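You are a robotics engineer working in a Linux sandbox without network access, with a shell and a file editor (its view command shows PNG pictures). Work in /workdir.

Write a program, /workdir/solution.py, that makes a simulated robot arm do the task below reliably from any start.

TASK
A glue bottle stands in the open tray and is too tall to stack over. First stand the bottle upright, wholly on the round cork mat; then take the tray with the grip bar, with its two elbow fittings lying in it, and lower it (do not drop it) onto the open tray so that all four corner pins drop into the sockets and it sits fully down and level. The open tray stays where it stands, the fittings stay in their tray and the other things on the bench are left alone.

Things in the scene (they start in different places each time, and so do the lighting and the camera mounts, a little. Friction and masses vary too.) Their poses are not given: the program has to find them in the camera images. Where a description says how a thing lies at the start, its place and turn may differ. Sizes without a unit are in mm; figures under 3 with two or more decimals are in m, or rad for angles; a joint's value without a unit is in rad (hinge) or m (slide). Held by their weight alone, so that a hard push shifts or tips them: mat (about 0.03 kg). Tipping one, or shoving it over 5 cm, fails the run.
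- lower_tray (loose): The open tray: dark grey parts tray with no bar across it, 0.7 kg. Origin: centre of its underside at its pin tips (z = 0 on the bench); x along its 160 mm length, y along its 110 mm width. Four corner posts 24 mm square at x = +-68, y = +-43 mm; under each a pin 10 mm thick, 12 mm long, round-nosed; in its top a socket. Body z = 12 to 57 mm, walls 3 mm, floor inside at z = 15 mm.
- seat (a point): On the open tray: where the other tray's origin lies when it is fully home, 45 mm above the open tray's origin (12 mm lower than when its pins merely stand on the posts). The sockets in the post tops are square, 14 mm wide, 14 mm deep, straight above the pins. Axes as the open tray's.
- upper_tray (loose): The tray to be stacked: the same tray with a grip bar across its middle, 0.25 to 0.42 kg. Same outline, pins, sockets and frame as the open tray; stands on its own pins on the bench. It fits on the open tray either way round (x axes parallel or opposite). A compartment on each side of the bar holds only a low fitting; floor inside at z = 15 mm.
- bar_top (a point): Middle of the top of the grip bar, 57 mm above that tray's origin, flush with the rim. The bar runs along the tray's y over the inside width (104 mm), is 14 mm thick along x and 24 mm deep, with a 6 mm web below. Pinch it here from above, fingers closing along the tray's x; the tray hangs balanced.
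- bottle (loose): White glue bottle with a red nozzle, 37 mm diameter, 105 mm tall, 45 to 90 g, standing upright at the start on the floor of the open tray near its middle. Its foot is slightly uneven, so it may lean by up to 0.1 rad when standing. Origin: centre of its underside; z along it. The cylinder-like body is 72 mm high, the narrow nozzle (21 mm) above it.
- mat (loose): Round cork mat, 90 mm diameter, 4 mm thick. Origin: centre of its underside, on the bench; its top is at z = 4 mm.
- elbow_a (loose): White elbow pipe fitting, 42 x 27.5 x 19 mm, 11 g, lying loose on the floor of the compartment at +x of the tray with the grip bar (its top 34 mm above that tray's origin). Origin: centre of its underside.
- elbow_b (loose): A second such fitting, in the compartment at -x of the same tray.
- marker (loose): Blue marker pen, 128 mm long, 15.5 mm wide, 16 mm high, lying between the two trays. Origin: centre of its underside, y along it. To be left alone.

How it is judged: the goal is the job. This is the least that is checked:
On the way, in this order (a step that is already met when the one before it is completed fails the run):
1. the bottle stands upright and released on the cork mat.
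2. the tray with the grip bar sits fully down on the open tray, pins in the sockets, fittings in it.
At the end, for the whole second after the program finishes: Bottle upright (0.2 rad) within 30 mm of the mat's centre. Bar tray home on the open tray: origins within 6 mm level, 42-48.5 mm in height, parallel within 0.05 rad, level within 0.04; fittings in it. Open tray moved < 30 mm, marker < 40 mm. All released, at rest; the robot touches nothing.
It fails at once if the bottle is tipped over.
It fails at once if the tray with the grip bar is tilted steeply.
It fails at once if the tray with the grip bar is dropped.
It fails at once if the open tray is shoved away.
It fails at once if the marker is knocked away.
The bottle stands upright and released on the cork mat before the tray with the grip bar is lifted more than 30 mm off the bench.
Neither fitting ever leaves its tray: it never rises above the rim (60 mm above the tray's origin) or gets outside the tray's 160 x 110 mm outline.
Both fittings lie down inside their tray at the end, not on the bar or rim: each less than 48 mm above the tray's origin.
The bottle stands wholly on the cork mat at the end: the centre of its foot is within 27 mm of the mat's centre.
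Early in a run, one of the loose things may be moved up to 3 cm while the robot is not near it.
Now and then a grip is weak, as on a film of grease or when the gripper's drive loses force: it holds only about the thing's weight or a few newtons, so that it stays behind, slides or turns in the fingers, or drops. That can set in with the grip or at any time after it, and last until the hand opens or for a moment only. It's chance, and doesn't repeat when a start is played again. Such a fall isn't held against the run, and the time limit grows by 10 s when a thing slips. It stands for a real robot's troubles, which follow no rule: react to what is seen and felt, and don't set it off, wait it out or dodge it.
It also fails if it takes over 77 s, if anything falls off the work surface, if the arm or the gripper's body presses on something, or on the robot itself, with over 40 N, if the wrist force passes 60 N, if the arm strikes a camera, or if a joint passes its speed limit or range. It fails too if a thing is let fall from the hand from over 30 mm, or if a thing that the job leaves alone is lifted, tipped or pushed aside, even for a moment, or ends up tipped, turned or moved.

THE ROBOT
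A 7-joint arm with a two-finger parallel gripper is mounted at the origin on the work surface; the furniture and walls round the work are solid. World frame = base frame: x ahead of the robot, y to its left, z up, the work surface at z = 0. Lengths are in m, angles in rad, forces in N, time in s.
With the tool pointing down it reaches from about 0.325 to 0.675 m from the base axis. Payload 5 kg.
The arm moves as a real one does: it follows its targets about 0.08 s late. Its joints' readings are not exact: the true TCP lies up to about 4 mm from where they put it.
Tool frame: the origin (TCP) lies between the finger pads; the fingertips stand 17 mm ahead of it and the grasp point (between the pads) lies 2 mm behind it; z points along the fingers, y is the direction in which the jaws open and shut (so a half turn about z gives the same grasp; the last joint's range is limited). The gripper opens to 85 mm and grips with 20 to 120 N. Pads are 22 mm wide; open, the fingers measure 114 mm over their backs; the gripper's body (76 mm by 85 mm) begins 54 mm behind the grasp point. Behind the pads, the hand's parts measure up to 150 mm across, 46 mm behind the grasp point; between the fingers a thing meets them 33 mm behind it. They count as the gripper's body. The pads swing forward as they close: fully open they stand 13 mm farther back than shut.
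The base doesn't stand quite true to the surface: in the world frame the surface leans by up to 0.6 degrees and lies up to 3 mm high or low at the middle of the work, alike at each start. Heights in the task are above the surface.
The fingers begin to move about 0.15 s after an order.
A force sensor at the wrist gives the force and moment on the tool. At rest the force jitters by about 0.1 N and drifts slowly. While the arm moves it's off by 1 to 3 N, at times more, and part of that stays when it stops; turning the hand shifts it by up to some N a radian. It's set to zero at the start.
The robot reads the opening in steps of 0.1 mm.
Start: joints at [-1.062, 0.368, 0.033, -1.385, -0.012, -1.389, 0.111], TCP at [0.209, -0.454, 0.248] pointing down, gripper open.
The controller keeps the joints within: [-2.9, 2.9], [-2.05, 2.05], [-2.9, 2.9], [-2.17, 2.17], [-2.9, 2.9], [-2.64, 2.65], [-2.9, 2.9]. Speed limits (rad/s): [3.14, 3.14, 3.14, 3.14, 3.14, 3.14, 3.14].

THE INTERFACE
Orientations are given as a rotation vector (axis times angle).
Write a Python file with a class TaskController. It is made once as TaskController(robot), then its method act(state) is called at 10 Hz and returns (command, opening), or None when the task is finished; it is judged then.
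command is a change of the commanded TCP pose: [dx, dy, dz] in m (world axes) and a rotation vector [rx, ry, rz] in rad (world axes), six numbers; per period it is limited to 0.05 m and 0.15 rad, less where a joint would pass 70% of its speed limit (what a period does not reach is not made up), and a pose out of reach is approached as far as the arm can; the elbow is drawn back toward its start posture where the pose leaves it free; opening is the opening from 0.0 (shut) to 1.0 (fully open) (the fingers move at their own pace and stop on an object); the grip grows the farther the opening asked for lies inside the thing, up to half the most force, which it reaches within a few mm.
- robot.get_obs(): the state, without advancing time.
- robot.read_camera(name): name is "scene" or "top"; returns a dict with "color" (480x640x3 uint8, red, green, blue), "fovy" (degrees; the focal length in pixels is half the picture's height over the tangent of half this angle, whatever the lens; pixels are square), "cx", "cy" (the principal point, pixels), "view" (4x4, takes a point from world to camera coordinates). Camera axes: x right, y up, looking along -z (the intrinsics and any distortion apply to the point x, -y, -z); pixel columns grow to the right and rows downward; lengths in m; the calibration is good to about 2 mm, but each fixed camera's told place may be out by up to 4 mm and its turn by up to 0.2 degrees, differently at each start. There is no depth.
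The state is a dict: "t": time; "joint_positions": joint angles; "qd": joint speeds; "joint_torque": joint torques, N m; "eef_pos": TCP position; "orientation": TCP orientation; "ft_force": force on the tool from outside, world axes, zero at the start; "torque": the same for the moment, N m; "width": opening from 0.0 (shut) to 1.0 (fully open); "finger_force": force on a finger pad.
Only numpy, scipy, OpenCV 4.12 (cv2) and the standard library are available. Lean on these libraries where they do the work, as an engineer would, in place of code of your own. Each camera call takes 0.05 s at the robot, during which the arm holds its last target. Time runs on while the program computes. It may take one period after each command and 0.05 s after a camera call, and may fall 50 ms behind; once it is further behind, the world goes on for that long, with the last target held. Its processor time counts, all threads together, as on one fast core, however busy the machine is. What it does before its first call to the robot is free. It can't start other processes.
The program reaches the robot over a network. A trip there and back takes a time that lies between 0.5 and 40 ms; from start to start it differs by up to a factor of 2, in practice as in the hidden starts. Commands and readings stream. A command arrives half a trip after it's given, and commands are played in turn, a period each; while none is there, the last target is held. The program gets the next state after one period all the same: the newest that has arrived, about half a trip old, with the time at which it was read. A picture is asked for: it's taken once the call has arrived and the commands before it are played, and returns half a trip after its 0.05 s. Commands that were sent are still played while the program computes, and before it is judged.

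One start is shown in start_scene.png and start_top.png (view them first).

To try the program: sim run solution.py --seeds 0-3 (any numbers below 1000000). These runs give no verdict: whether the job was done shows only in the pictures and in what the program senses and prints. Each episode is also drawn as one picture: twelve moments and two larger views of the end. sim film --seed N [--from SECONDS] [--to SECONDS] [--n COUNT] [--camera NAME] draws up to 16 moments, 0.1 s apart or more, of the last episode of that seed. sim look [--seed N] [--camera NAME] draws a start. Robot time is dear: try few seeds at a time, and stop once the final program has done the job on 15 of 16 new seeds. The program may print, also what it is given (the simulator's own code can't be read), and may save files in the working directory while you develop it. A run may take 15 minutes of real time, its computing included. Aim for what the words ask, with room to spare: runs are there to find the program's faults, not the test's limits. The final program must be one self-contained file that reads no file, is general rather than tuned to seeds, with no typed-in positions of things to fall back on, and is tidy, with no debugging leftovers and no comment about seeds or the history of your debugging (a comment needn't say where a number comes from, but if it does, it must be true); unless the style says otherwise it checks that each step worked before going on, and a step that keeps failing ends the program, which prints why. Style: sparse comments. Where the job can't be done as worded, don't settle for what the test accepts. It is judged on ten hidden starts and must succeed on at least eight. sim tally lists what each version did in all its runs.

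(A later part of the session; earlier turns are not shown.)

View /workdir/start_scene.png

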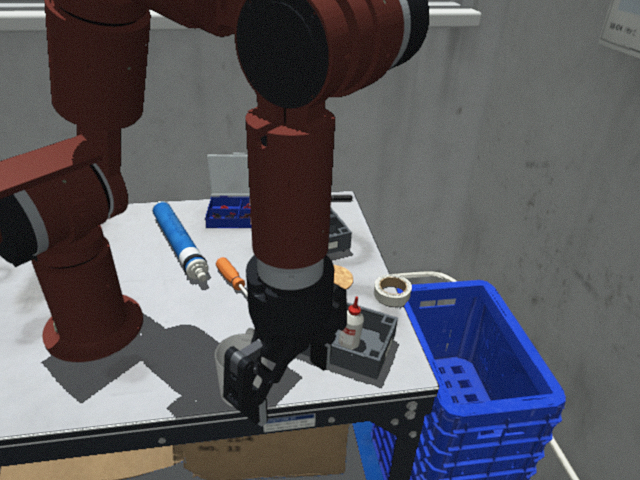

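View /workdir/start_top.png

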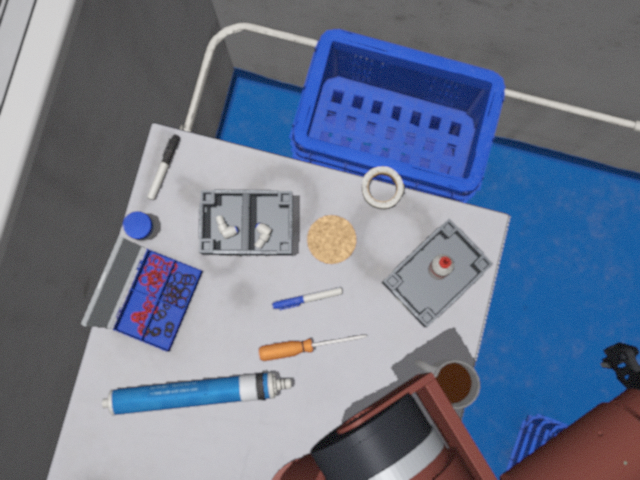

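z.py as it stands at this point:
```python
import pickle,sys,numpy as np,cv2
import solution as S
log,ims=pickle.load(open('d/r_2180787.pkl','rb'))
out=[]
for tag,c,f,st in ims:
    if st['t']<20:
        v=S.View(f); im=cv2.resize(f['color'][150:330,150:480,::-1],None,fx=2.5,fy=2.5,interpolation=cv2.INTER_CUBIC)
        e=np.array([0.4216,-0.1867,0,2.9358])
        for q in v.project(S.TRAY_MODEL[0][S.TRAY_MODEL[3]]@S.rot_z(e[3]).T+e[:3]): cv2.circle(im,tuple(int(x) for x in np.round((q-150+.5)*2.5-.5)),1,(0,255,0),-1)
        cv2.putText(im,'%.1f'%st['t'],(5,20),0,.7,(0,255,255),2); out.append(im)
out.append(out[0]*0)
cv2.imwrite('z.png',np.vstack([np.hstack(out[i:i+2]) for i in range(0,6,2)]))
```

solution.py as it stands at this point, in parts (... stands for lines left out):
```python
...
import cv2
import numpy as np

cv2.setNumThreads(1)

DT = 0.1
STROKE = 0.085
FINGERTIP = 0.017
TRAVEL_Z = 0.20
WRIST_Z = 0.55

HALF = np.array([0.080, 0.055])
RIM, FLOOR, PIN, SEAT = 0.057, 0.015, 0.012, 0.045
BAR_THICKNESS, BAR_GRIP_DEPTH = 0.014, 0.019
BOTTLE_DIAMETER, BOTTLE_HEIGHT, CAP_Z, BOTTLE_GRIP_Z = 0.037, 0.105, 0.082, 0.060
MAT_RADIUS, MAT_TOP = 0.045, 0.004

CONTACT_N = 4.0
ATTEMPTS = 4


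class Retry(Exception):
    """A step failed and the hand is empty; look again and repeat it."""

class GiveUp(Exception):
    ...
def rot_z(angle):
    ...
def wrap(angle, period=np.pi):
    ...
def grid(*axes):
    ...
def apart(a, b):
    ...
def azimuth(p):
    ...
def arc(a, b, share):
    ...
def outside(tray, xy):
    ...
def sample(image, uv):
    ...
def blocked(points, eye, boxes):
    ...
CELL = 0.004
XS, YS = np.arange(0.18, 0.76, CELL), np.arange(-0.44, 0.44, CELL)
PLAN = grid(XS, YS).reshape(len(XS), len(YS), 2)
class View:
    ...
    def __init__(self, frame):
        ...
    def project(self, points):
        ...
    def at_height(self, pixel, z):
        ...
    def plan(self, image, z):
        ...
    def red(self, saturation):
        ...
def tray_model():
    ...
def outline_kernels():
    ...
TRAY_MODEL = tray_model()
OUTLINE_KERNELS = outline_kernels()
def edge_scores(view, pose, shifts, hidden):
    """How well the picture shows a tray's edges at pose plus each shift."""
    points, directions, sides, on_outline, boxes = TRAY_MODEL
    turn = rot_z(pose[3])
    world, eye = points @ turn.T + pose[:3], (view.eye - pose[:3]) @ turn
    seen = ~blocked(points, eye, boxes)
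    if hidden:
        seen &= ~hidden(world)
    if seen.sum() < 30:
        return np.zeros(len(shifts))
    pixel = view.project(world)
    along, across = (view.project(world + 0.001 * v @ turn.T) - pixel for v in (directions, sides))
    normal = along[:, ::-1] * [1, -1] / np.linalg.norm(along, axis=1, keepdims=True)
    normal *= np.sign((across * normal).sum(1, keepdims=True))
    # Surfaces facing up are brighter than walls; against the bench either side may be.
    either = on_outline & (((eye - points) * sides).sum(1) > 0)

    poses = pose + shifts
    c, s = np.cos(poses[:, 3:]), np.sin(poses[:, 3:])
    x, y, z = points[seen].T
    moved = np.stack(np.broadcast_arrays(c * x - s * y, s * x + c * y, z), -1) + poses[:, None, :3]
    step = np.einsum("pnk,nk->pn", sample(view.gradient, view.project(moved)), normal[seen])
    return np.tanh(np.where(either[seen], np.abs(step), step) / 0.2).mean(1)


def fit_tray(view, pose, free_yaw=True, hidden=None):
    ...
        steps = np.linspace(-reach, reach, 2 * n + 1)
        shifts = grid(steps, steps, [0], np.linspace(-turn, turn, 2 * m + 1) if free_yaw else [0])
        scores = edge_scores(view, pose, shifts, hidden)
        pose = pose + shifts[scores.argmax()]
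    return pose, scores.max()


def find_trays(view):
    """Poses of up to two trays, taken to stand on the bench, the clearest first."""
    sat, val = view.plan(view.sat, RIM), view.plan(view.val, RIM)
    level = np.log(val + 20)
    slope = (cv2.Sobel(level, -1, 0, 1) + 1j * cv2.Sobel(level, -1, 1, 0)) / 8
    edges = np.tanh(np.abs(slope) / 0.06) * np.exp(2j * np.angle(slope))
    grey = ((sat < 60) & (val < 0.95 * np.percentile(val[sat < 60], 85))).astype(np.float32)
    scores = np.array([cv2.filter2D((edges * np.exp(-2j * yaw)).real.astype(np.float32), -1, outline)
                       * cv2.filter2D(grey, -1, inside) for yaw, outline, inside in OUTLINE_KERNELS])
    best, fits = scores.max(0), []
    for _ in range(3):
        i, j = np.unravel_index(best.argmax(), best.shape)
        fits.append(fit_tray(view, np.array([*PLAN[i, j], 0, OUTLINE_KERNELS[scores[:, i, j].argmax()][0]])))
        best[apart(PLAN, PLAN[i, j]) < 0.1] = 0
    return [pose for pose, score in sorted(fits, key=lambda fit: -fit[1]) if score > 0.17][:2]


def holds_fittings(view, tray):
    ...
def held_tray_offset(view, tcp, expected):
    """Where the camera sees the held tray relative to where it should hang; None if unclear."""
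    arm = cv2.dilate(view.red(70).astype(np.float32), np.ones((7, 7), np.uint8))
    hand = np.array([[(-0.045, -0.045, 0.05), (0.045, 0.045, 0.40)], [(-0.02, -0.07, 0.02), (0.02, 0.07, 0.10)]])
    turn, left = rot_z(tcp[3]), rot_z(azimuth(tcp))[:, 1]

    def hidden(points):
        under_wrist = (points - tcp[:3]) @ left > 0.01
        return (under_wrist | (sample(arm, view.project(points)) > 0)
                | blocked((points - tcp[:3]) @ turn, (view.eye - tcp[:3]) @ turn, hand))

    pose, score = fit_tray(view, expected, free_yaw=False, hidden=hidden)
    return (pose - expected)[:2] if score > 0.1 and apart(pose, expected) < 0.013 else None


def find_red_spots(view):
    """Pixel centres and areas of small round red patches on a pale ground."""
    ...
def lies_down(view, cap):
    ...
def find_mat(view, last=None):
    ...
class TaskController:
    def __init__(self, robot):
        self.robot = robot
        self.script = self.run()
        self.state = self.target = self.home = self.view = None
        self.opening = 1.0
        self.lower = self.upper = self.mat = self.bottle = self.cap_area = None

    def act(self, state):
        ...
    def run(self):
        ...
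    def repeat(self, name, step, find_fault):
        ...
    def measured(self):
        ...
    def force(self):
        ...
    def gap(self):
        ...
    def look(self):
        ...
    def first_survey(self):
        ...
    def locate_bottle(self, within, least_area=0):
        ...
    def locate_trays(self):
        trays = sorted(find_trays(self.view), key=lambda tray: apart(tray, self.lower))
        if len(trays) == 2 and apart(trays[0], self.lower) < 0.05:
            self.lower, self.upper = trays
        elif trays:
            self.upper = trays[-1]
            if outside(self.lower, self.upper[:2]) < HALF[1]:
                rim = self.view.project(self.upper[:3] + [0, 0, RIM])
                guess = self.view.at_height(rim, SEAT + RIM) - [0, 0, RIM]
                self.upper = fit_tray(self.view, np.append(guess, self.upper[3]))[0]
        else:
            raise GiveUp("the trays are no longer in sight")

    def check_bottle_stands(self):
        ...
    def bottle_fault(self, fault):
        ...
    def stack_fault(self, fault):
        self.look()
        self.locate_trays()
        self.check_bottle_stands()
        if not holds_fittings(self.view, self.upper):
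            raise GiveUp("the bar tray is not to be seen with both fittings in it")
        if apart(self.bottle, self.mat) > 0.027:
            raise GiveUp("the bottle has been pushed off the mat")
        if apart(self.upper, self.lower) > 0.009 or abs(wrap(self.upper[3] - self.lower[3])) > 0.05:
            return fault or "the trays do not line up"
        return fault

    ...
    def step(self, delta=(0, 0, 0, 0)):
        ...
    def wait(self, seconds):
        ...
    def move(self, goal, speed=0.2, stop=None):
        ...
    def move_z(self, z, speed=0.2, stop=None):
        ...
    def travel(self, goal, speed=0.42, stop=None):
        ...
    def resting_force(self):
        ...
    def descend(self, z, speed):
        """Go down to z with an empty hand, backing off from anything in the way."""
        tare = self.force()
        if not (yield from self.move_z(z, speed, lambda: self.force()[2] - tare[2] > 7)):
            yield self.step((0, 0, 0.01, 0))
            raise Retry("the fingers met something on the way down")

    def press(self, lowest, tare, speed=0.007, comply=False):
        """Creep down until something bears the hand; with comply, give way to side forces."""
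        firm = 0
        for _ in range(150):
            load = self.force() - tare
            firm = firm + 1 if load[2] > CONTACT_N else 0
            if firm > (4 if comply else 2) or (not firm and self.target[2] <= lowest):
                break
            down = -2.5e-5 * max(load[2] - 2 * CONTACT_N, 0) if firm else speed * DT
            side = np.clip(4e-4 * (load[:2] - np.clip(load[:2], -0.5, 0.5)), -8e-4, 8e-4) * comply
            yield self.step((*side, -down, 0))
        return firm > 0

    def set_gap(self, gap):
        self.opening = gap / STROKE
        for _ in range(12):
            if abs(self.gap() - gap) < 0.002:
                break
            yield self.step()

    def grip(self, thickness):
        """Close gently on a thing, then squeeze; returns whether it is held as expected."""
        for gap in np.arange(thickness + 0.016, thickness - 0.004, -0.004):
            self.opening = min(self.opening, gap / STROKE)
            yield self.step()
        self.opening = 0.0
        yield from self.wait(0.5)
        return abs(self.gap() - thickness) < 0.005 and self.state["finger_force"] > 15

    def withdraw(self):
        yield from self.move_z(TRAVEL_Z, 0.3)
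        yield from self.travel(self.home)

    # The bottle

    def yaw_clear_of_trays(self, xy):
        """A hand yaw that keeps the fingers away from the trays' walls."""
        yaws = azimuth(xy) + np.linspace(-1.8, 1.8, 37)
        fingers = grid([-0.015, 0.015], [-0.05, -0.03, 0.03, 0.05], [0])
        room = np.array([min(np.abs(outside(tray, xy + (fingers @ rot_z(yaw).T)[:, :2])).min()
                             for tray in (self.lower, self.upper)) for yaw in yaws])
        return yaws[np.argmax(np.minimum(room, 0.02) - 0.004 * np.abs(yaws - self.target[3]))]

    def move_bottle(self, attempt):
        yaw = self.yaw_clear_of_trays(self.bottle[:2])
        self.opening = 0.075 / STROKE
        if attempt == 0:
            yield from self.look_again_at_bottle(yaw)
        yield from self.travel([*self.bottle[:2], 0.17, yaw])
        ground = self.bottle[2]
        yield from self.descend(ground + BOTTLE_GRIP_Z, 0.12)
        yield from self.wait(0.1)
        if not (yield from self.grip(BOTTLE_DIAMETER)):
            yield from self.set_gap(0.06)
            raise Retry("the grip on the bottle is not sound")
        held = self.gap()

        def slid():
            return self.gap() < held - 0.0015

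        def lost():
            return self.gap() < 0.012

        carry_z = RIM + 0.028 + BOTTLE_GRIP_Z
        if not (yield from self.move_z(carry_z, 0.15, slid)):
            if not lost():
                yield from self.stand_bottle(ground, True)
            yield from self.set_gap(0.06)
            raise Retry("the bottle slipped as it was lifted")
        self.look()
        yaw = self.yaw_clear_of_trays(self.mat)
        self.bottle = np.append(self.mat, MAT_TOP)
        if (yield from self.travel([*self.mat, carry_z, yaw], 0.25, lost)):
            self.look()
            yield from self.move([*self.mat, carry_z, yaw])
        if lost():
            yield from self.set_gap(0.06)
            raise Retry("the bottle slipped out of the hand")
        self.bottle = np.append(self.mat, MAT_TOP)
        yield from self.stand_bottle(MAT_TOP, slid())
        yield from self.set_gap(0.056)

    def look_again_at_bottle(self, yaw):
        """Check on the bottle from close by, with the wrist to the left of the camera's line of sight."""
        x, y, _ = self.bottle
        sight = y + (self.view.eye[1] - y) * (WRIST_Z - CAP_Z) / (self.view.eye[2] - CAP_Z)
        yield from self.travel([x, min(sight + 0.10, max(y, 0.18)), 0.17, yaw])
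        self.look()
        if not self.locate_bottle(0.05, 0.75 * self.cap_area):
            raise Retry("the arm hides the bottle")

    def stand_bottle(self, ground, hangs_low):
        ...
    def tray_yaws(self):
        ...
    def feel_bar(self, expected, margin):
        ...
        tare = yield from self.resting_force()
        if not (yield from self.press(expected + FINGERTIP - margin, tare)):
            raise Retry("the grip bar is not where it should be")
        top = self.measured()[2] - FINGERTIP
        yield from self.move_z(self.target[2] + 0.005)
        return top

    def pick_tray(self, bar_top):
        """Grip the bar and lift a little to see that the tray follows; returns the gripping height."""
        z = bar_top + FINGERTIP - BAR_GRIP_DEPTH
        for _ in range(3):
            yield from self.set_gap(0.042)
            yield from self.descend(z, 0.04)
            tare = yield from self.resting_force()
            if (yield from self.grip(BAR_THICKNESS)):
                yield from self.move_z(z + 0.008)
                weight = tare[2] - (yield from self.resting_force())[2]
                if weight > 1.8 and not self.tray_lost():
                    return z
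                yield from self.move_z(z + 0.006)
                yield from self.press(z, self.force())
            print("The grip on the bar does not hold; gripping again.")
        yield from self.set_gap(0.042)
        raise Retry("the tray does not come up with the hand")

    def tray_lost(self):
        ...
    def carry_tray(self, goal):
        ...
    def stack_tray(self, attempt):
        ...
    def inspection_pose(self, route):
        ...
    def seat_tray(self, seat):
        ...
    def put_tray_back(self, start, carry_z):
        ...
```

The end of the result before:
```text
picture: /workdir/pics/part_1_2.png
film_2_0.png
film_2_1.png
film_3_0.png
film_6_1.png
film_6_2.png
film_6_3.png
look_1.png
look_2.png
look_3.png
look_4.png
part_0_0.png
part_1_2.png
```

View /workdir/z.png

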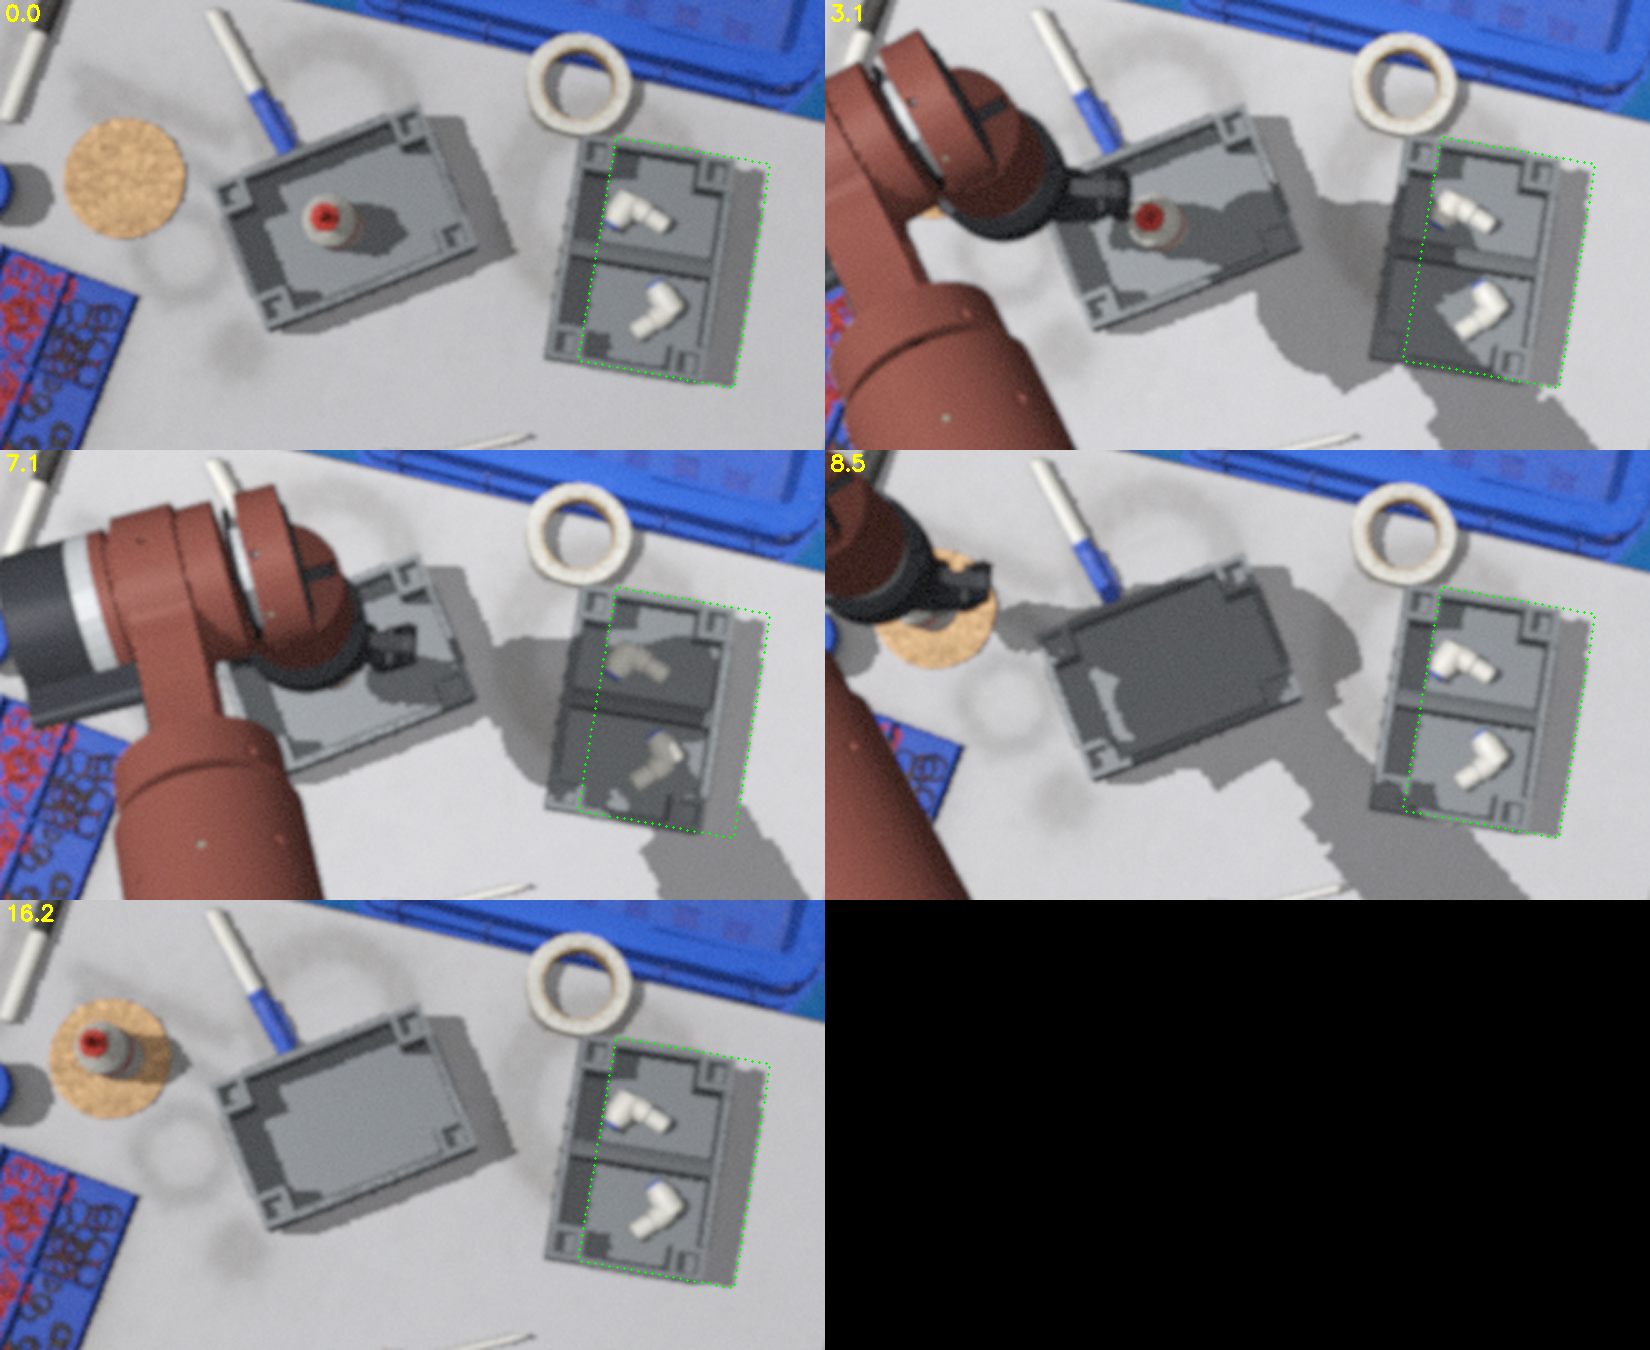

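```bash
cd /workdir; python3 - <<'E'
s=open('solution.py').read()
def rep(a,b):
    global s
    assert s.count(a)==1,(s.count(a),a)
    s=s.replace(a,b)
def between(a,b,new):
    global s
    i=s.index(a); j=s.index(b,i) if b else len(s)
    s=s[:i]+new+s[j:]

between('''    poses = pose + shifts
''','def find_trays','''    motions = np.eye(3)[0], np.eye(3)[1], np.eye(3)[2], np.cross([0, 0, 1], world - pose[:3])
    jacobian = np.array([(view.project(world + 1e-4 * m) - pixel)[seen].ravel() / 1e-4 for m in motions], np.float32)
    moved = (shifts.astype(np.float32) @ jacobian).reshape(len(shifts), -1, 2) + pixel[seen].astype(np.float32)
    slope, normal = sample(view.gradient, moved), normal[seen].astype(np.float32)
    step = slope[..., 0] * normal[:, 0] + slope[..., 1] * normal[:, 1]
    return np.tanh(np.where(either[seen], np.abs(step), step) / 0.2).mean(1)


def fit_tray(view, pose, reach, turn, hidden=None):
    """Search coarse to fine for a tray within reach and turn of pose; returns its pose and score."""
    for half_range, spacing in ((reach, 0.002), (0.002, 0.001), (0.0006, 0.0003)):
        steps = np.linspace(-half_range, half_range, 2 * round(half_range / spacing) + 1)
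        shifts = grid(steps, steps, [0], np.unique(np.linspace(-turn, turn, 7)))
        scores = edge_scores(view, pose, shifts, hidden)
        pose, turn = pose + shifts[scores.argmax()], turn / 3
    return pose, scores.max()


''')
rep('''        fits.append(fit_tray(view, np.array([*PLAN[i, j], 0, OUTLINE_KERNELS[scores[:, i, j].argmax()][0]])))
''','''        guess = np.array([*PLAN[i, j], 0, OUTLINE_KERNELS[scores[:, i, j].argmax()][0]])
        # The outline filter may have caught the tray's shadow, hence the wide search.
        fits.append(fit_tray(view, guess, 0.04, 0.1))
''')
rep("fit_tray(view, expected, free_yaw=False, hidden=hidden)","fit_tray(view, expected, 0.012, 0, hidden)")
rep("np.append(guess, self.upper[3]))[0]","np.append(guess, self.upper[3]), 0.012, 0.06)[0]")
rep("0.014, 0.019","0.014, 0.020")
rep("CONTACT_N = 4.0","CONTACT_N, FIRM_GRIP_N = 4.0, 40.0")
rep("self.bottle = self.cap_area = None","self.bottle = self.cap_area = self.bench = None")
between("    def press(","    def set_gap",'''    def press(self, lowest, tare, speed=0.007, comply=False, patience=2):
        """Creep down until something bears the hand; with comply, give way to side forces."""
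        firm = 0
        for _ in range(150):
            load = self.force() - tare
            firm = firm + 1 if load[2] > CONTACT_N else 0
            if firm > patience or (not firm and self.target[2] <= lowest):
                break
            down = -2.5e-5 * max(load[2] - 2 * CONTACT_N, 0) if firm else speed * DT
            side = np.clip(5e-4 * (load[:2] - np.clip(load[:2], -0.4, 0.4)), -8e-4, 8e-4)
            yield self.step((*side * (comply and load[2] > 0.3), -down, 0))
        return firm > 0

''')
between("    def grip(","    def withdraw",'''    def grip(self, thickness):
        """Close gently on a thing, then squeeze, afresh if the grip is weak."""
        for _ in range(3):
            for gap in np.arange(thickness + 0.016, thickness - 0.004, -0.004):
                self.opening = min(self.opening, gap / STROKE)
                yield self.step()
            self.opening = 0.0
            yield from self.wait(0.4)
            found = thickness - 0.007 < self.gap() < thickness + 0.003
            if found and not self.grip_weak():
                return
            yield from self.set_gap(thickness + 0.025)
            if not found:
                raise Retry("the fingers did not close on what they should")
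            print("The grip is weak; gripping again.")
        raise Retry("the grip stays weak")

    def grip_weak(self):
        return self.state["finger_force"] < FIRM_GRIP_N

''')
rep('''        if not (yield from self.grip(BOTTLE_DIAMETER)):
            yield from self.set_gap(0.06)
            raise Retry("the grip on the bottle is not sound")
''','''        yield from self.grip(BOTTLE_DIAMETER)
''')
rep("self.move_z(carry_z, 0.15, slid)","self.move_z(carry_z, 0.15, lambda: slid() or self.grip_weak())")
rep("yield from self.set_gap(0.056)","yield from self.set_gap(0.06)")
rep("yield from self.travel([x, min(sight + 0.10, max(y, 0.18)), 0.17, yaw])",
    "jaws_radial = yaw + wrap(azimuth(self.bottle) + np.pi / 2 - yaw)\n        yield from self.travel([x + 0.03, min(sight + 0.10, max(y, 0.18)), TRAVEL_Z, jaws_radial])")
rep('''        if apart(self.upper, self.lower) > 0.009 or abs(wrap(self.upper[3] - self.lower[3])) > 0.05:
            return fault or "the trays do not line up"
        return fault
''','''        return fault or (None if self.trays_line_up() else "the trays do not line up")

    def trays_line_up(self):
        return apart(self.upper, self.lower) < 0.008 and abs(wrap(self.upper[3] - self.lower[3])) < 0.05
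''')
between("    def pick_tray(",None,'''    def is_home(self, bar_top):
        return bar_top < self.bench + SEAT + RIM + PIN / 2

    def tray_lost(self):
        return self.gap() < BAR_THICKNESS / 2

    def check_tray_held(self):
        if self.tray_lost():
            raise Retry("the tray slipped out of the hand")

    def stack_tray(self, attempt):
        pick_yaw, place_yaw = self.tray_yaws()
        self.opening = 0.0
        yield from self.travel([*self.upper[:2], 0.15, pick_yaw])
        bar_top = yield from self.feel_bar(self.upper[2] + RIM, 0.016 if attempt else 0.008)
        if self.bench is None:
            self.bench = bar_top - RIM
        if self.trays_line_up() and self.is_home(bar_top):
            return

        below_top = BAR_GRIP_DEPTH - FINGERTIP
        level = self.bench + RIM - below_top
        start = np.array([*self.upper[:2], bar_top - below_top, pick_yaw])
        seat = np.array([*self.lower[:2], level + SEAT, place_yaw])
        inspection = self.inspection_pose(start, seat)
        lift = self.lift_needed(start, inspection, seat)
        inspection[2] = carry_z = max(level + lift, start[2] + PIN + 0.012)

        yield from self.pick_tray(start[2], carry_z)
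        yield from self.carry_tray(inspection)
        tcp = self.measured()
        offset = held_tray_offset(self.look(), tcp, tcp - [0, 0, level, np.pi / 2])
        if offset is not None:
            seat[:2] -= offset
        yield from self.carry_tray([*seat[:2], carry_z, place_yaw])

        if not (yield from self.seat_tray(seat)):
            yield from self.move_z(carry_z)
            yield from self.carry_tray([*start[:2], carry_z, pick_yaw])
            yield from self.set_tray_down(start[2])
            raise Retry("the pins did not find the sockets")
        yield from self.set_gap(0.036)
        yield from self.move_z(self.target[2] + BAR_GRIP_DEPTH + 0.01)
        if not self.is_home((yield from self.feel_bar(self.bench + SEAT + RIM + 0.003, 0.012))):
            raise Retry("the tray is not fully down")

    def inspection_pose(self, start, seat):
        """Where to photograph the held tray: far left, where the arm hides least, and not
        with the open tray's edges showing just beside its own."""
        turn = rot_z(self.lower[3])
        covering = self.view.at_height(self.view.project(self.lower[:3] + [0, 0, RIM]), 2 * RIM + CLEARANCE)
        places = [covering + turn @ np.sign(np.array([-0.6, -0.8, 0]) @ turn) * 0.014]
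        places += [p for p in arc(start, seat, np.linspace(0.1, 1, 19))
                   if (np.abs((p - self.lower)[:3] @ turn)[:2] > 2 * HALF + 0.025).any()]
        return np.array([*max(places, key=lambda p: p[1])[:2], *seat[2:]])

    def lift_needed(self, *waypoints):
        """Height for the pins that clears the open tray, and the bottle too if it is in the way."""
        route = np.vstack([arc(a, b, np.linspace(0, 1, 20)) for a, b in zip(waypoints, waypoints[1:])])
        room = min(outside(pose - [0, 0, 0, np.pi / 2], self.bottle[:2]) for pose in route)
        return (RIM if room > BOTTLE_DIAMETER else MAT_TOP + BOTTLE_HEIGHT) + CLEARANCE

    def pick_tray(self, grip_z, carry_z):
        """Grip the bar and lift, checking by its weight that the tray follows."""
        for _ in range(3):
            yield from self.set_gap(0.042)
            yield from self.descend(grip_z, 0.04)
            tare = yield from self.resting_force()
            yield from self.grip(BAR_THICKNESS)
            yield from self.move_z(grip_z + 0.007)
            yield from self.wait(0.2)
            if tare[2] - self.force()[2] > 1.8 and (yield from self.move_z(carry_z, 0.15, self.grip_weak)):
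                return
            self.check_tray_held()
            print("The grip on the bar does not hold; setting the tray down to grip again.")
            yield from self.set_tray_down(grip_z)
        raise Retry("the tray does not come up with the hand")

    def carry_tray(self, goal):
        yield from self.travel(goal, 0.25, self.tray_lost)
        self.check_tray_held()

    def set_tray_down(self, grip_z):
        yield from self.move_z(min(self.target[2], grip_z + BAR_GRIP_DEPTH), 0.15)
        yield from self.press(grip_z - 0.001, self.force(), 0.012)
        yield from self.set_gap(0.036)

    def seat_tray(self, seat):
        """Lower the pins into the sockets, trying round about if they land on the posts."""
        yield from self.move_z(seat[2] + PIN + BAR_GRIP_DEPTH, 0.12)
        tare = yield from self.resting_force()
        yield from self.press(seat[2] + PIN + 0.003, tare, 0.014, comply=True)
        stuck = yield from self.press(seat[2] + PIN / 2, tare, comply=True, patience=4)
        landing = self.target.copy()
        hops = sorted(grid([-1, 0, 1], [-1, 0, 1], [0]), key=np.linalg.norm)[1:]
        while stuck and hops:
            self.check_tray_held()
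            stuck = yield from self.try_beside(landing, rot_z(seat[3]) @ hops.pop(0) * 0.006, tare)
        if not stuck:
            yield from self.press(seat[2] - 0.008, tare, comply=True, patience=1)
        return not stuck

    def try_beside(self, landing, hop, tare):
        """Try for the sockets a little way from the landing; returns whether the pins are still out."""
        yield from self.move_z(landing[2] + 0.003)
        back = self.target.copy()
        yield from self.move([*(landing[:2] + hop[:2]), *back[2:]], 0.025, lambda: apart(self.force(), tare) > 2.5)
        yield self.step()
        # Pins that cannot move sideways are in already: the tray has slid down in the fingers.
        if apart(self.force(), tare) > 1.5:
            yield from self.move(back)
            return False
        return (yield from self.press(landing[2] - PIN / 2, tare, comply=True, patience=4))
''')
rep("WRIST_Z = 0.55","WRIST_Z = 0.55\nCLEARANCE = 0.024")
open('solution.py','w').write(s)
w=open('wrap.txt').read()
open('wrap.txt','w').write(w)
E
mkdir -p L; for s in $(seq 100 119); do p=$(sim look --seed $s --camera top | sed 's/picture: //'); mv $p L/$s.png; done; ls L
cat > vt.py <<'E'
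import pickle,sys,glob,time,numpy as np,cv2
import solution as S
np.set_printoptions(precision=3,suppress=True,linewidth=200)
frs=[]
for fn in sorted(glob.glob('d/r_218078*')): frs.append(pickle.load(open(fn,'rb'))[1][0][2])
for n in ['start_top.png']+sorted(glob.glob('L/*.png')):
    frs.append(dict(frs[0],color=cv2.imread(n)[...,::-1].copy()))
out=[]
_f=S.fit_tray; sc=[]
def ft(*a):
    r=_f(*a); sc.append((round(float(r[1]),2),int(1000*S.apart(r[0],a[1])))); return r
S.fit_tray=ft
for k,f in enumerate(frs):
    sc.clear(); t=time.time(); v=S.View(f); T=S.find_trays(v); sp=S.find_red_spots(v); m=S.find_mat(v)
    print(k,sc,[x[:2] for x in T],[S.holds_fittings(v,x) for x in T],m,[int(a) for _,a in sp],[bool(S.lies_down(v,v.at_height(p,.09))) for p,_ in sp],'%.2f'%(time.time()-t))
    im=cv2.resize(f['color'][130:350,140:540,::-1],None,fx=1.25,fy=1.25,interpolation=cv2.INTER_CUBIC)
    P=lambda q: tuple(int(x) for x in np.round((q-[140,130]+.5)*1.25-.5))
    for e in T:
        for q in v.project(S.TRAY_MODEL[0][S.TRAY_MODEL[3]]@S.rot_z(e[3]).T+e[:3]): cv2.circle(im,P(q),0,(0,255,0),-1)
    cv2.circle(im,P(v.project(np.r_[m,.004])),31,(255,0,255),1); cv2.putText(im,str(k),(5,20),0,.7,(0,255,255),2)
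    out.append(im)
cv2.imwrite('z.png',np.vstack([np.hstack(out[i:i+4]) for i in range(0,24,4)]))
E
python3 vt.py
```

View /workdir/z.png

```text
100.png
101.png
102.png
103.png
104.png
105.png
106.png
107.png
108.png
109.png
110.png
111.png
112.png
113.png
114.png
115.png
116.png
117.png
118.png
119.png
0 [(0.33, 3), (0.4, 3), (0.04, 53)] [array([ 0.442, -0.243]), array([0.459, 0.142])] [True, False] [0.568 0.056] [83] [False] 0.84
1 [(0.38, 0), (0.37, 3), (0.04, 48)] [array([0.477, 0.081]), array([ 0.383, -0.195])] [True, False] [0.572 0.08 ] [91] [False] 1.60
2 [(0.38, 1), (0.34, 24), (0.14, 14)] [array([0.461, 0.045]), array([ 0.426, -0.164])] [False, True] [0.5   0.208] [83] [False] 0.95
3 [(0.41, 4), (0.37, 2), (0.14, 29)] [array([0.484, 0.118]), array([ 0.391, -0.216])] [True, False] [ 0.456 -0.032] [89] [False] 0.77
4 [(0.29, 2), (0.31, 0), (0.14, 29)] [array([ 0.42 , -0.188]), array([0.47 , 0.029])] [True, False] [0.568 0.116] [] [] 0.65
5 [(0.27, 1), (0.27, 3), (0.18, 31)] [array([0.415, 0.121]), array([ 0.392, -0.135])] [True, False] [0.552 0.048] [82] [False] 0.74
6 [(0.26, 22), (0.36, 1), (0.12, 30)] [array([ 0.464, -0.223]), array([0.451, 0.049])] [True, False] [0.544 0.144] [59] [False] 1.03
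7 [(0.42, 5), (0.24, 1), (0.17, 35)] [array([ 0.397, -0.194]), array([0.403, 0.048])] [False, True] [0.544 0.136] [85] [False] 0.80
8 [(0.37, 1), (0.27, 1), (0.03, 7)] [array([ 0.399, -0.247]), array([0.434, 0.033])] [True, False] [0.568 0.112] [81] [False] 1.65
9 [(0.28, 4), (0.38, 3), (0.16, 31)] [array([ 0.431, -0.166]), array([0.48 , 0.037])] [False, True] [0.5  0.18] [81] [False] 0.70
10 [(0.34, 1), (0.39, 3), (0.12, 32)] [array([0.486, 0.082]), array([ 0.405, -0.194])] [True, True] [0.488 0.228] [84] [False] 0.75
11 [(0.44, 4), (0.25, 6), (0.16, 30)] [array([ 0.423, -0.26 ]), array([0.407, 0.05 ])] [True, False] [0.484 0.2  ] [87] [False] 2.65
12 [(0.44, 2), (0.24, 2), (0.16, 15)] [array([ 0.429, -0.274]), array([0.438, 0.101])] [True, False] [0.572 0.032] [88] [False] 0.83
13 [(0.41, 2), (0.34, 3), (0.15, 28)] [array([ 0.371, -0.209]), array([0.398, 0.138])] [False, True] [0.544 0.14 ] [86] [False] 0.64
14 [(0.28, 2), (0.35, 2), (0.12, 18)] [array([ 0.37 , -0.214]), array([0.447, 0.007])] [True, True] [0.516 0.208] [87] [False] 1.69
15 [(0.22, 2), (0.35, 0), (0.02, 25)] [array([ 0.407, -0.228]), array([ 0.41 , -0.034])] [True, True] [0.568 0.176] [82] [False] 1.10
16 [(0.37, 2), (0.37, 26), (0.14, 30)] [array([0.388, 0.122]), array([ 0.366, -0.222])] [False, True] [0.544 0.052] [86] [False] 0.76
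17 [(0.23, 3), (0.24, 3), (0.16, 34)] [array([ 0.417, -0.151]), array([0.425, 0.104])] [False, True] [0.58  0.176] [65] [False] 0.67
18 [(0.28, 6), (0.35, 0), (0.17, 34)] [array([0.476, 0.012]), array([ 0.364, -0.194])] [True, False] [0.508 0.184] [84] [False] 2.06
19 [(0.29, 2), (0.36, 3), (0.17, 32)] [array([0.463, 0.103]), array([ 0.401, -0.166])] [True, False] [0.556 0.176] [83] [False] 0.82
20 [(0.34, 4), (0.24, 1), (0.17, 31)] [array([0.399, 0.167]), array([ 0.373, -0.209])] [False, True] [0.56  0.084] [66] [False] 0.74
21 [(0.23, 2), (0.35, 3), (0.03, 50)] [array([ 0.412, -0.211]), array([ 0.45 , -0.003])] [True, True] [0.512 0.16 ] [74] [False] 0.85
22 [(0.47, 5), (0.36, 5), (0.13, 37)] [array([ 0.413, -0.233]), array([0.417, 0.154])] [False, True] [0.512 0.048] [84] [False] 0.66
23 [(0.39, 2), (0.28, 1), (0.16, 31)] [array([ 0.407, -0.218]), array([0.452, 0.109])] [True, False] [0.568 0.212] [82] [False] 2.05
```

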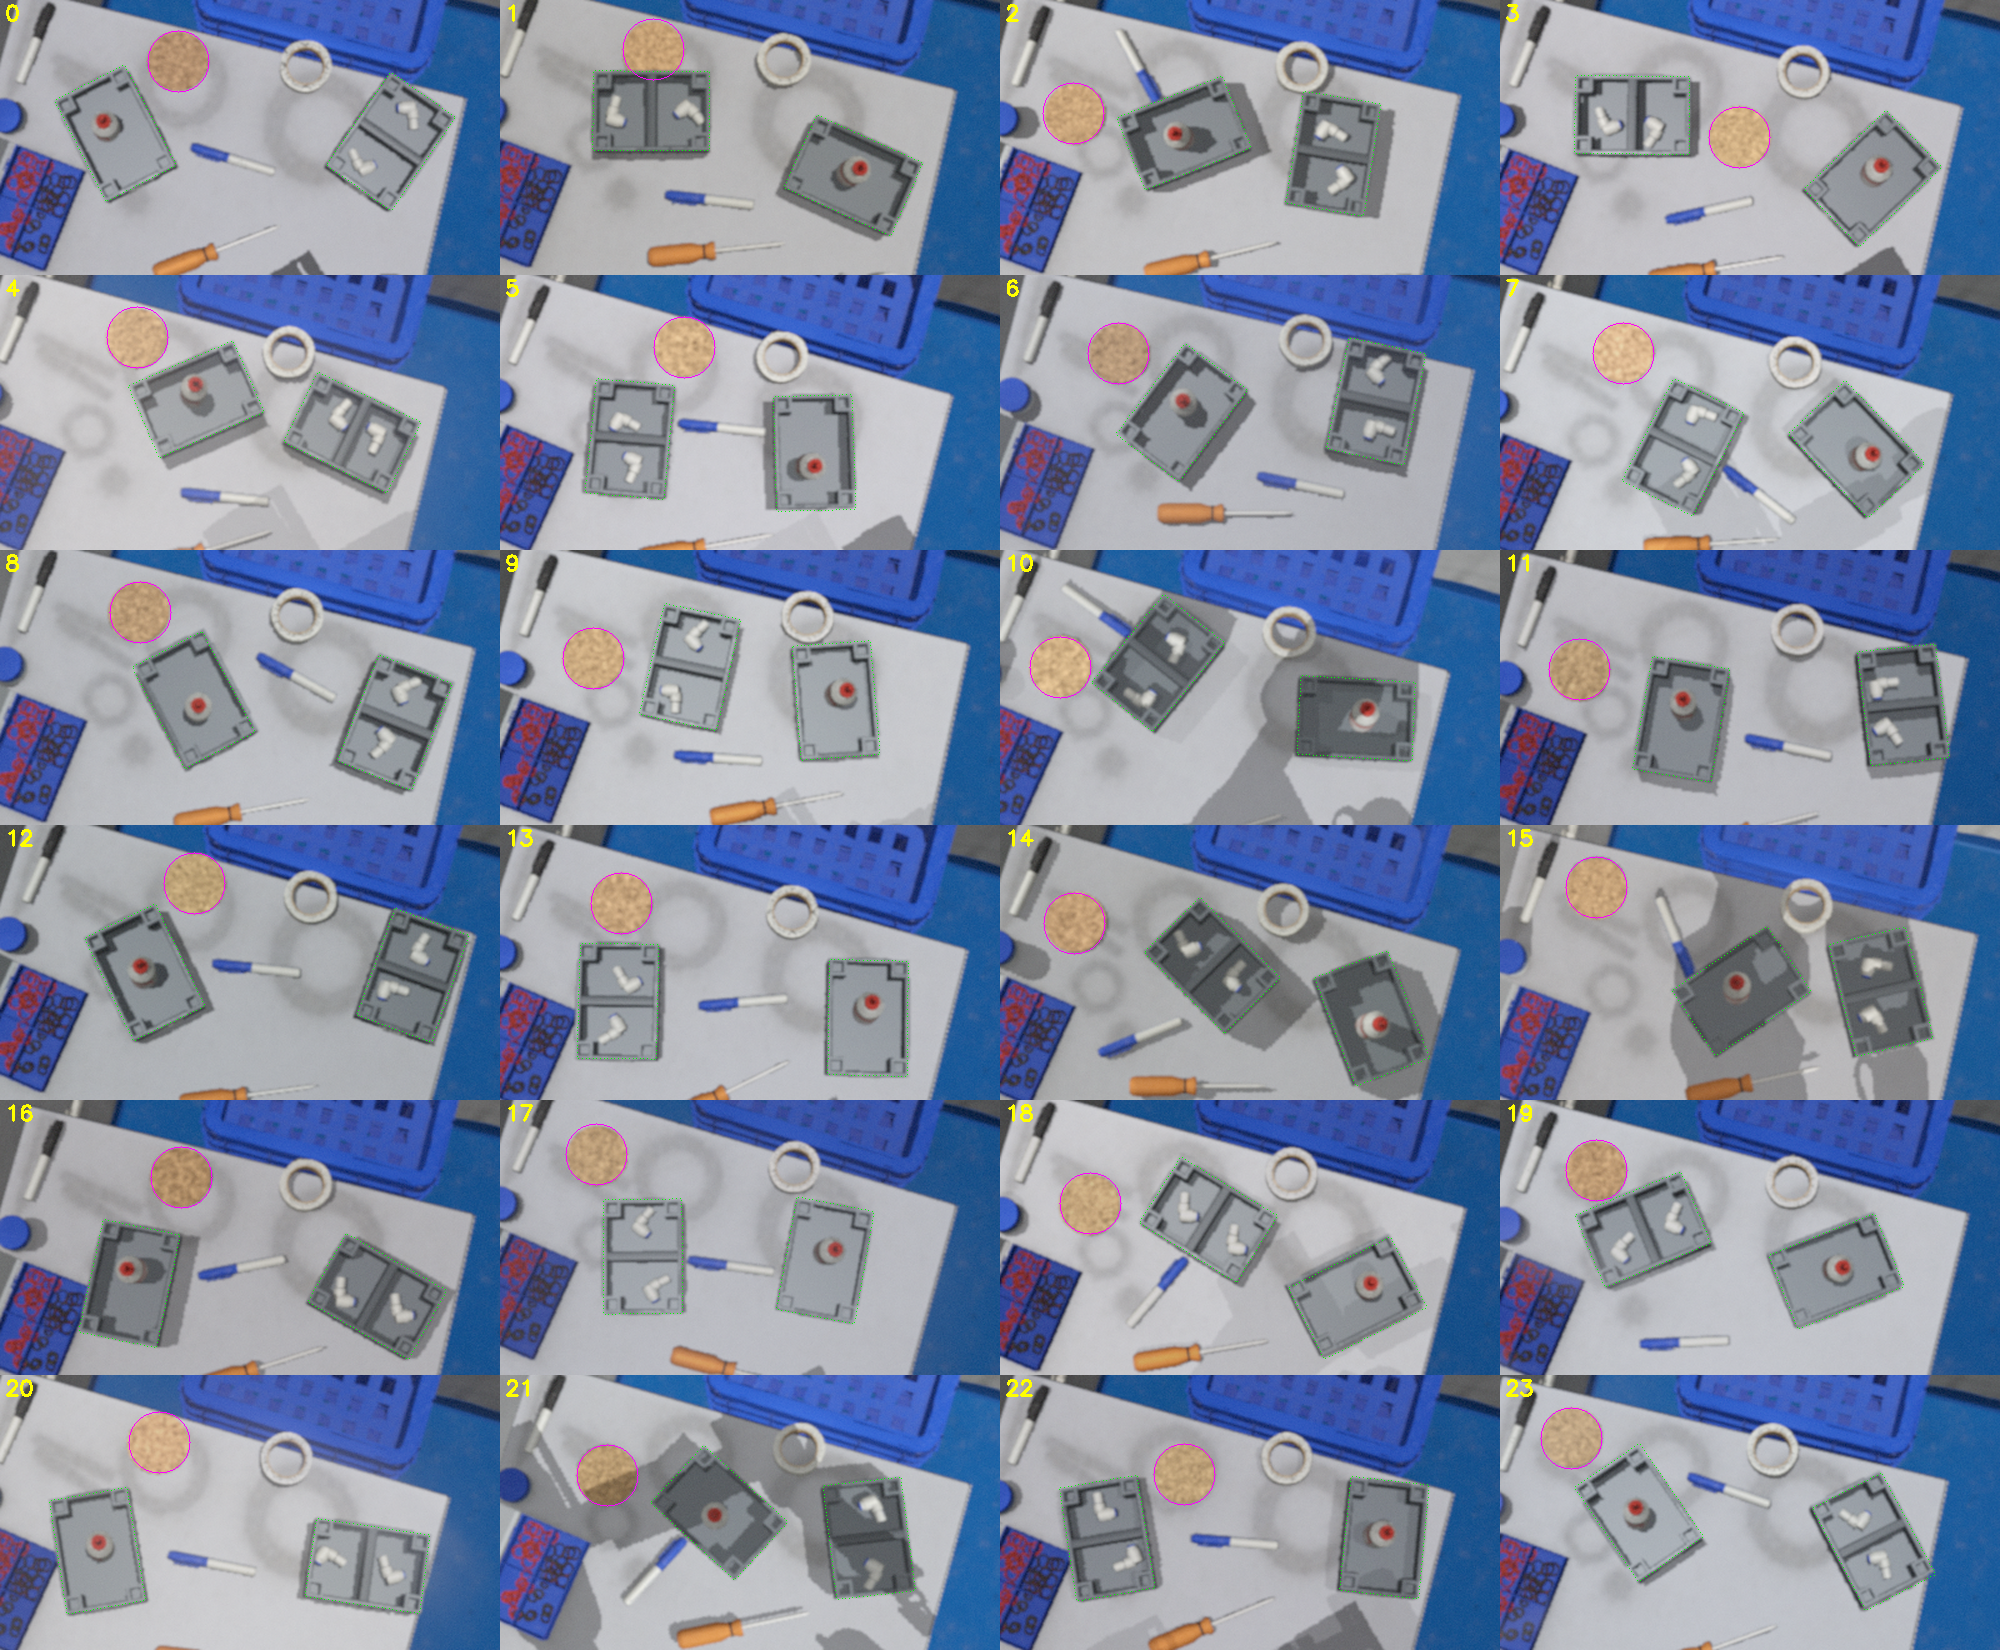

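```bash
cd /workdir; cat > z.py <<'E'
import pickle,sys,glob,time,numpy as np,cv2
import solution as S
np.set_printoptions(precision=3,suppress=True,linewidth=200)
frs=[]
for fn in sorted(glob.glob('d/r_218078*')): frs.append(pickle.load(open(fn,'rb'))[1][0][2])
for n in ['start_top.png']+sorted(glob.glob('L/*.png')):
    frs.append(dict(frs[0],color=cv2.imread(n)[...,::-1].copy()))
_f=S.fit_tray; sc=[]
def ft(*a):
    r=_f(*a); sc.append(r[0]); return r
S.fit_tray=ft
for k,f in enumerate(frs):
    sc.clear(); v=S.View(f); T=S.find_trays(v); m=S.find_mat(v)
    rgb=cv2.GaussianBlur(f['color'],(0,0),.7).astype(np.float32); red=rgb[...,0]-np.maximum(rgb[...,1],rgb[...,2])
    pr=v.plan(red,.09); ins=[S.outside(t,S.PLAN)<0 for t in sc]
    i=np.unravel_index(np.argmax(pr*(ins[0]|ins[1])),pr.shape)
    mm=S.apart(S.PLAN,m)<.038
    pc=lambda im,msk,z:np.percentile(v.plan(im,z)[msk],[5,50,95]).astype(int)
    print(k,'cap',int(pr[i]),[int(v.plan(c,.09)[i]) for c in (v.hue,v.sat,v.val)],'mat h',pc(v.hue,mm,0),'s',pc(v.sat,mm,0),'red',pc(red,mm,0),'tray s',pc(v.sat,ins[0],.05),'third',sc[2][:2],pc(v.sat,ins[2],.05))
E
python3 z.py
```

```text
0 cap 99 [2, 164, 165] mat h [14 14 15] s [93 96 98] red [33 35 36] tray s [11 16 21] third [ 0.79  -0.387] [  0   3 188]
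1 cap 98 [2, 172, 155] mat h [15 16 16] s [ 16 102 105] red [ 4 36 37] tray s [ 8 13 16] third [ 0.786 -0.375] [  5   8 188]
2 cap 114 [2, 167, 187] mat h [16 16 16] s [ 96  98 100] red [35 36 36] tray s [11 15 20] third [ 0.677 -0.417] [ 3  5 90]
3 cap 112 [2, 175, 177] mat h [17 17 17] s [91 93 96] red [32 33 33] tray s [ 7 14 20] third [ 0.639 -0.38 ] [  0  52 206]
4 cap 87 [1, 130, 176] mat h [15 16 16] s [84 85 87] red [32 33 33] tray s [ 4  9 18] third [ 0.623 -0.359] [  3  23 192]
5 cap 109 [1, 169, 172] mat h [16 16 17] s [88 92 95] red [32 33 34] tray s [10 15 20] third [ 0.613 -0.37 ] [  0  41 206]
6 cap 94 [1, 148, 168] mat h [15 15 15] s [82 84 85] red [28 29 30] tray s [12 18 22] third [ 0.662 -0.397] [  8 111 198]
7 cap 114 [2, 173, 180] mat h [15 16 17] s [77 85 89] red [29 35 36] tray s [14 20 24] third [ 0.619 -0.369] [  2  50 207]
8 cap 100 [2, 163, 166] mat h [15 16 16] s [90 92 94] red [30 31 32] tray s [ 5 18 24] third [ 0.748 -0.446] [1 4 8]
9 cap 110 [2, 171, 174] mat h [16 17 17] s [91 93 96] red [32 32 33] tray s [ 5 15 20] third [ 0.656 -0.387] [  1  60 208]
10 cap 108 [2, 157, 190] mat h [17 17 17] s [87 91 94] red [31 32 32] tray s [11 22 27] third [ 0.612 -0.366] [  2   4 204]
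11 cap 103 [2, 177, 159] mat h [16 17 17] s [89 92 96] red [28 29 30] tray s [ 4 22 26] third [ 0.634 -0.388] [  0  76 213]
12 cap 96 [2, 168, 157] mat h [18 18 19] s [91 94 97] red [25 26 27] tray s [ 7 23 28] third [ 0.654 -0.438] [  3   6 100]
13 cap 107 [1, 170, 171] mat h [16 16 16] s [90 94 97] red [32 33 34] tray s [13 18 24] third [ 0.609 -0.389] [  2  48 208]
14 cap 114 [2, 169, 187] mat h [15 16 16] s [ 95  98 101] red [34 35 36] tray s [ 9 17 21] third [ 0.602 -0.407] [  3   7 209]
15 cap 82 [2, 174, 129] mat h [16 16 16] s [ 96  98 101] red [34 35 36] tray s [12 15 21] third [ 0.735 -0.445] [ 4  6 14]
16 cap 102 [1, 169, 163] mat h [15 16 16] s [103 105 108] red [32 34 35] tray s [ 8 18 21] third [ 0.626 -0.397] [  1  72 210]
17 cap 90 [1, 147, 162] mat h [16 16 17] s [88 90 92] red [28 29 30] tray s [ 4 17 19] third [ 0.641 -0.381] [  3 117 210]
18 cap 112 [2, 174, 175] mat h [17 17 18] s [88 92 95] red [28 30 31] tray s [ 8 15 19] third [ 0.637 -0.389] [  1  87 211]
19 cap 106 [2, 162, 178] mat h [15 16 16] s [ 95  99 102] red [34 35 36] tray s [13 22 27] third [ 0.629 -0.391] [  3 109 212]
20 cap 95 [1, 144, 176] mat h [15 15 16] s [84 89 92] red [31 36 37] tray s [ 9 13 15] third [ 0.619 -0.369] [  4  41 198]
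21 cap 75 [2, 159, 128] mat h [16 17 18] s [ 94  98 106] red [23 28 30] tray s [13 21 25] third [ 0.724 -0.4  ] [  1   4 190]
22 cap 107 [2, 175, 163] mat h [17 17 18] s [89 92 94] red [27 28 29] tray s [13 21 25] third [ 0.23  -0.112] [ 6  9 12]
23 cap 105 [2, 170, 167] mat h [16 17 17] s [76 78 81] red [25 26 27] tray s [ 4 21 27] third [ 0.638 -0.358] [  5  12 208]
```

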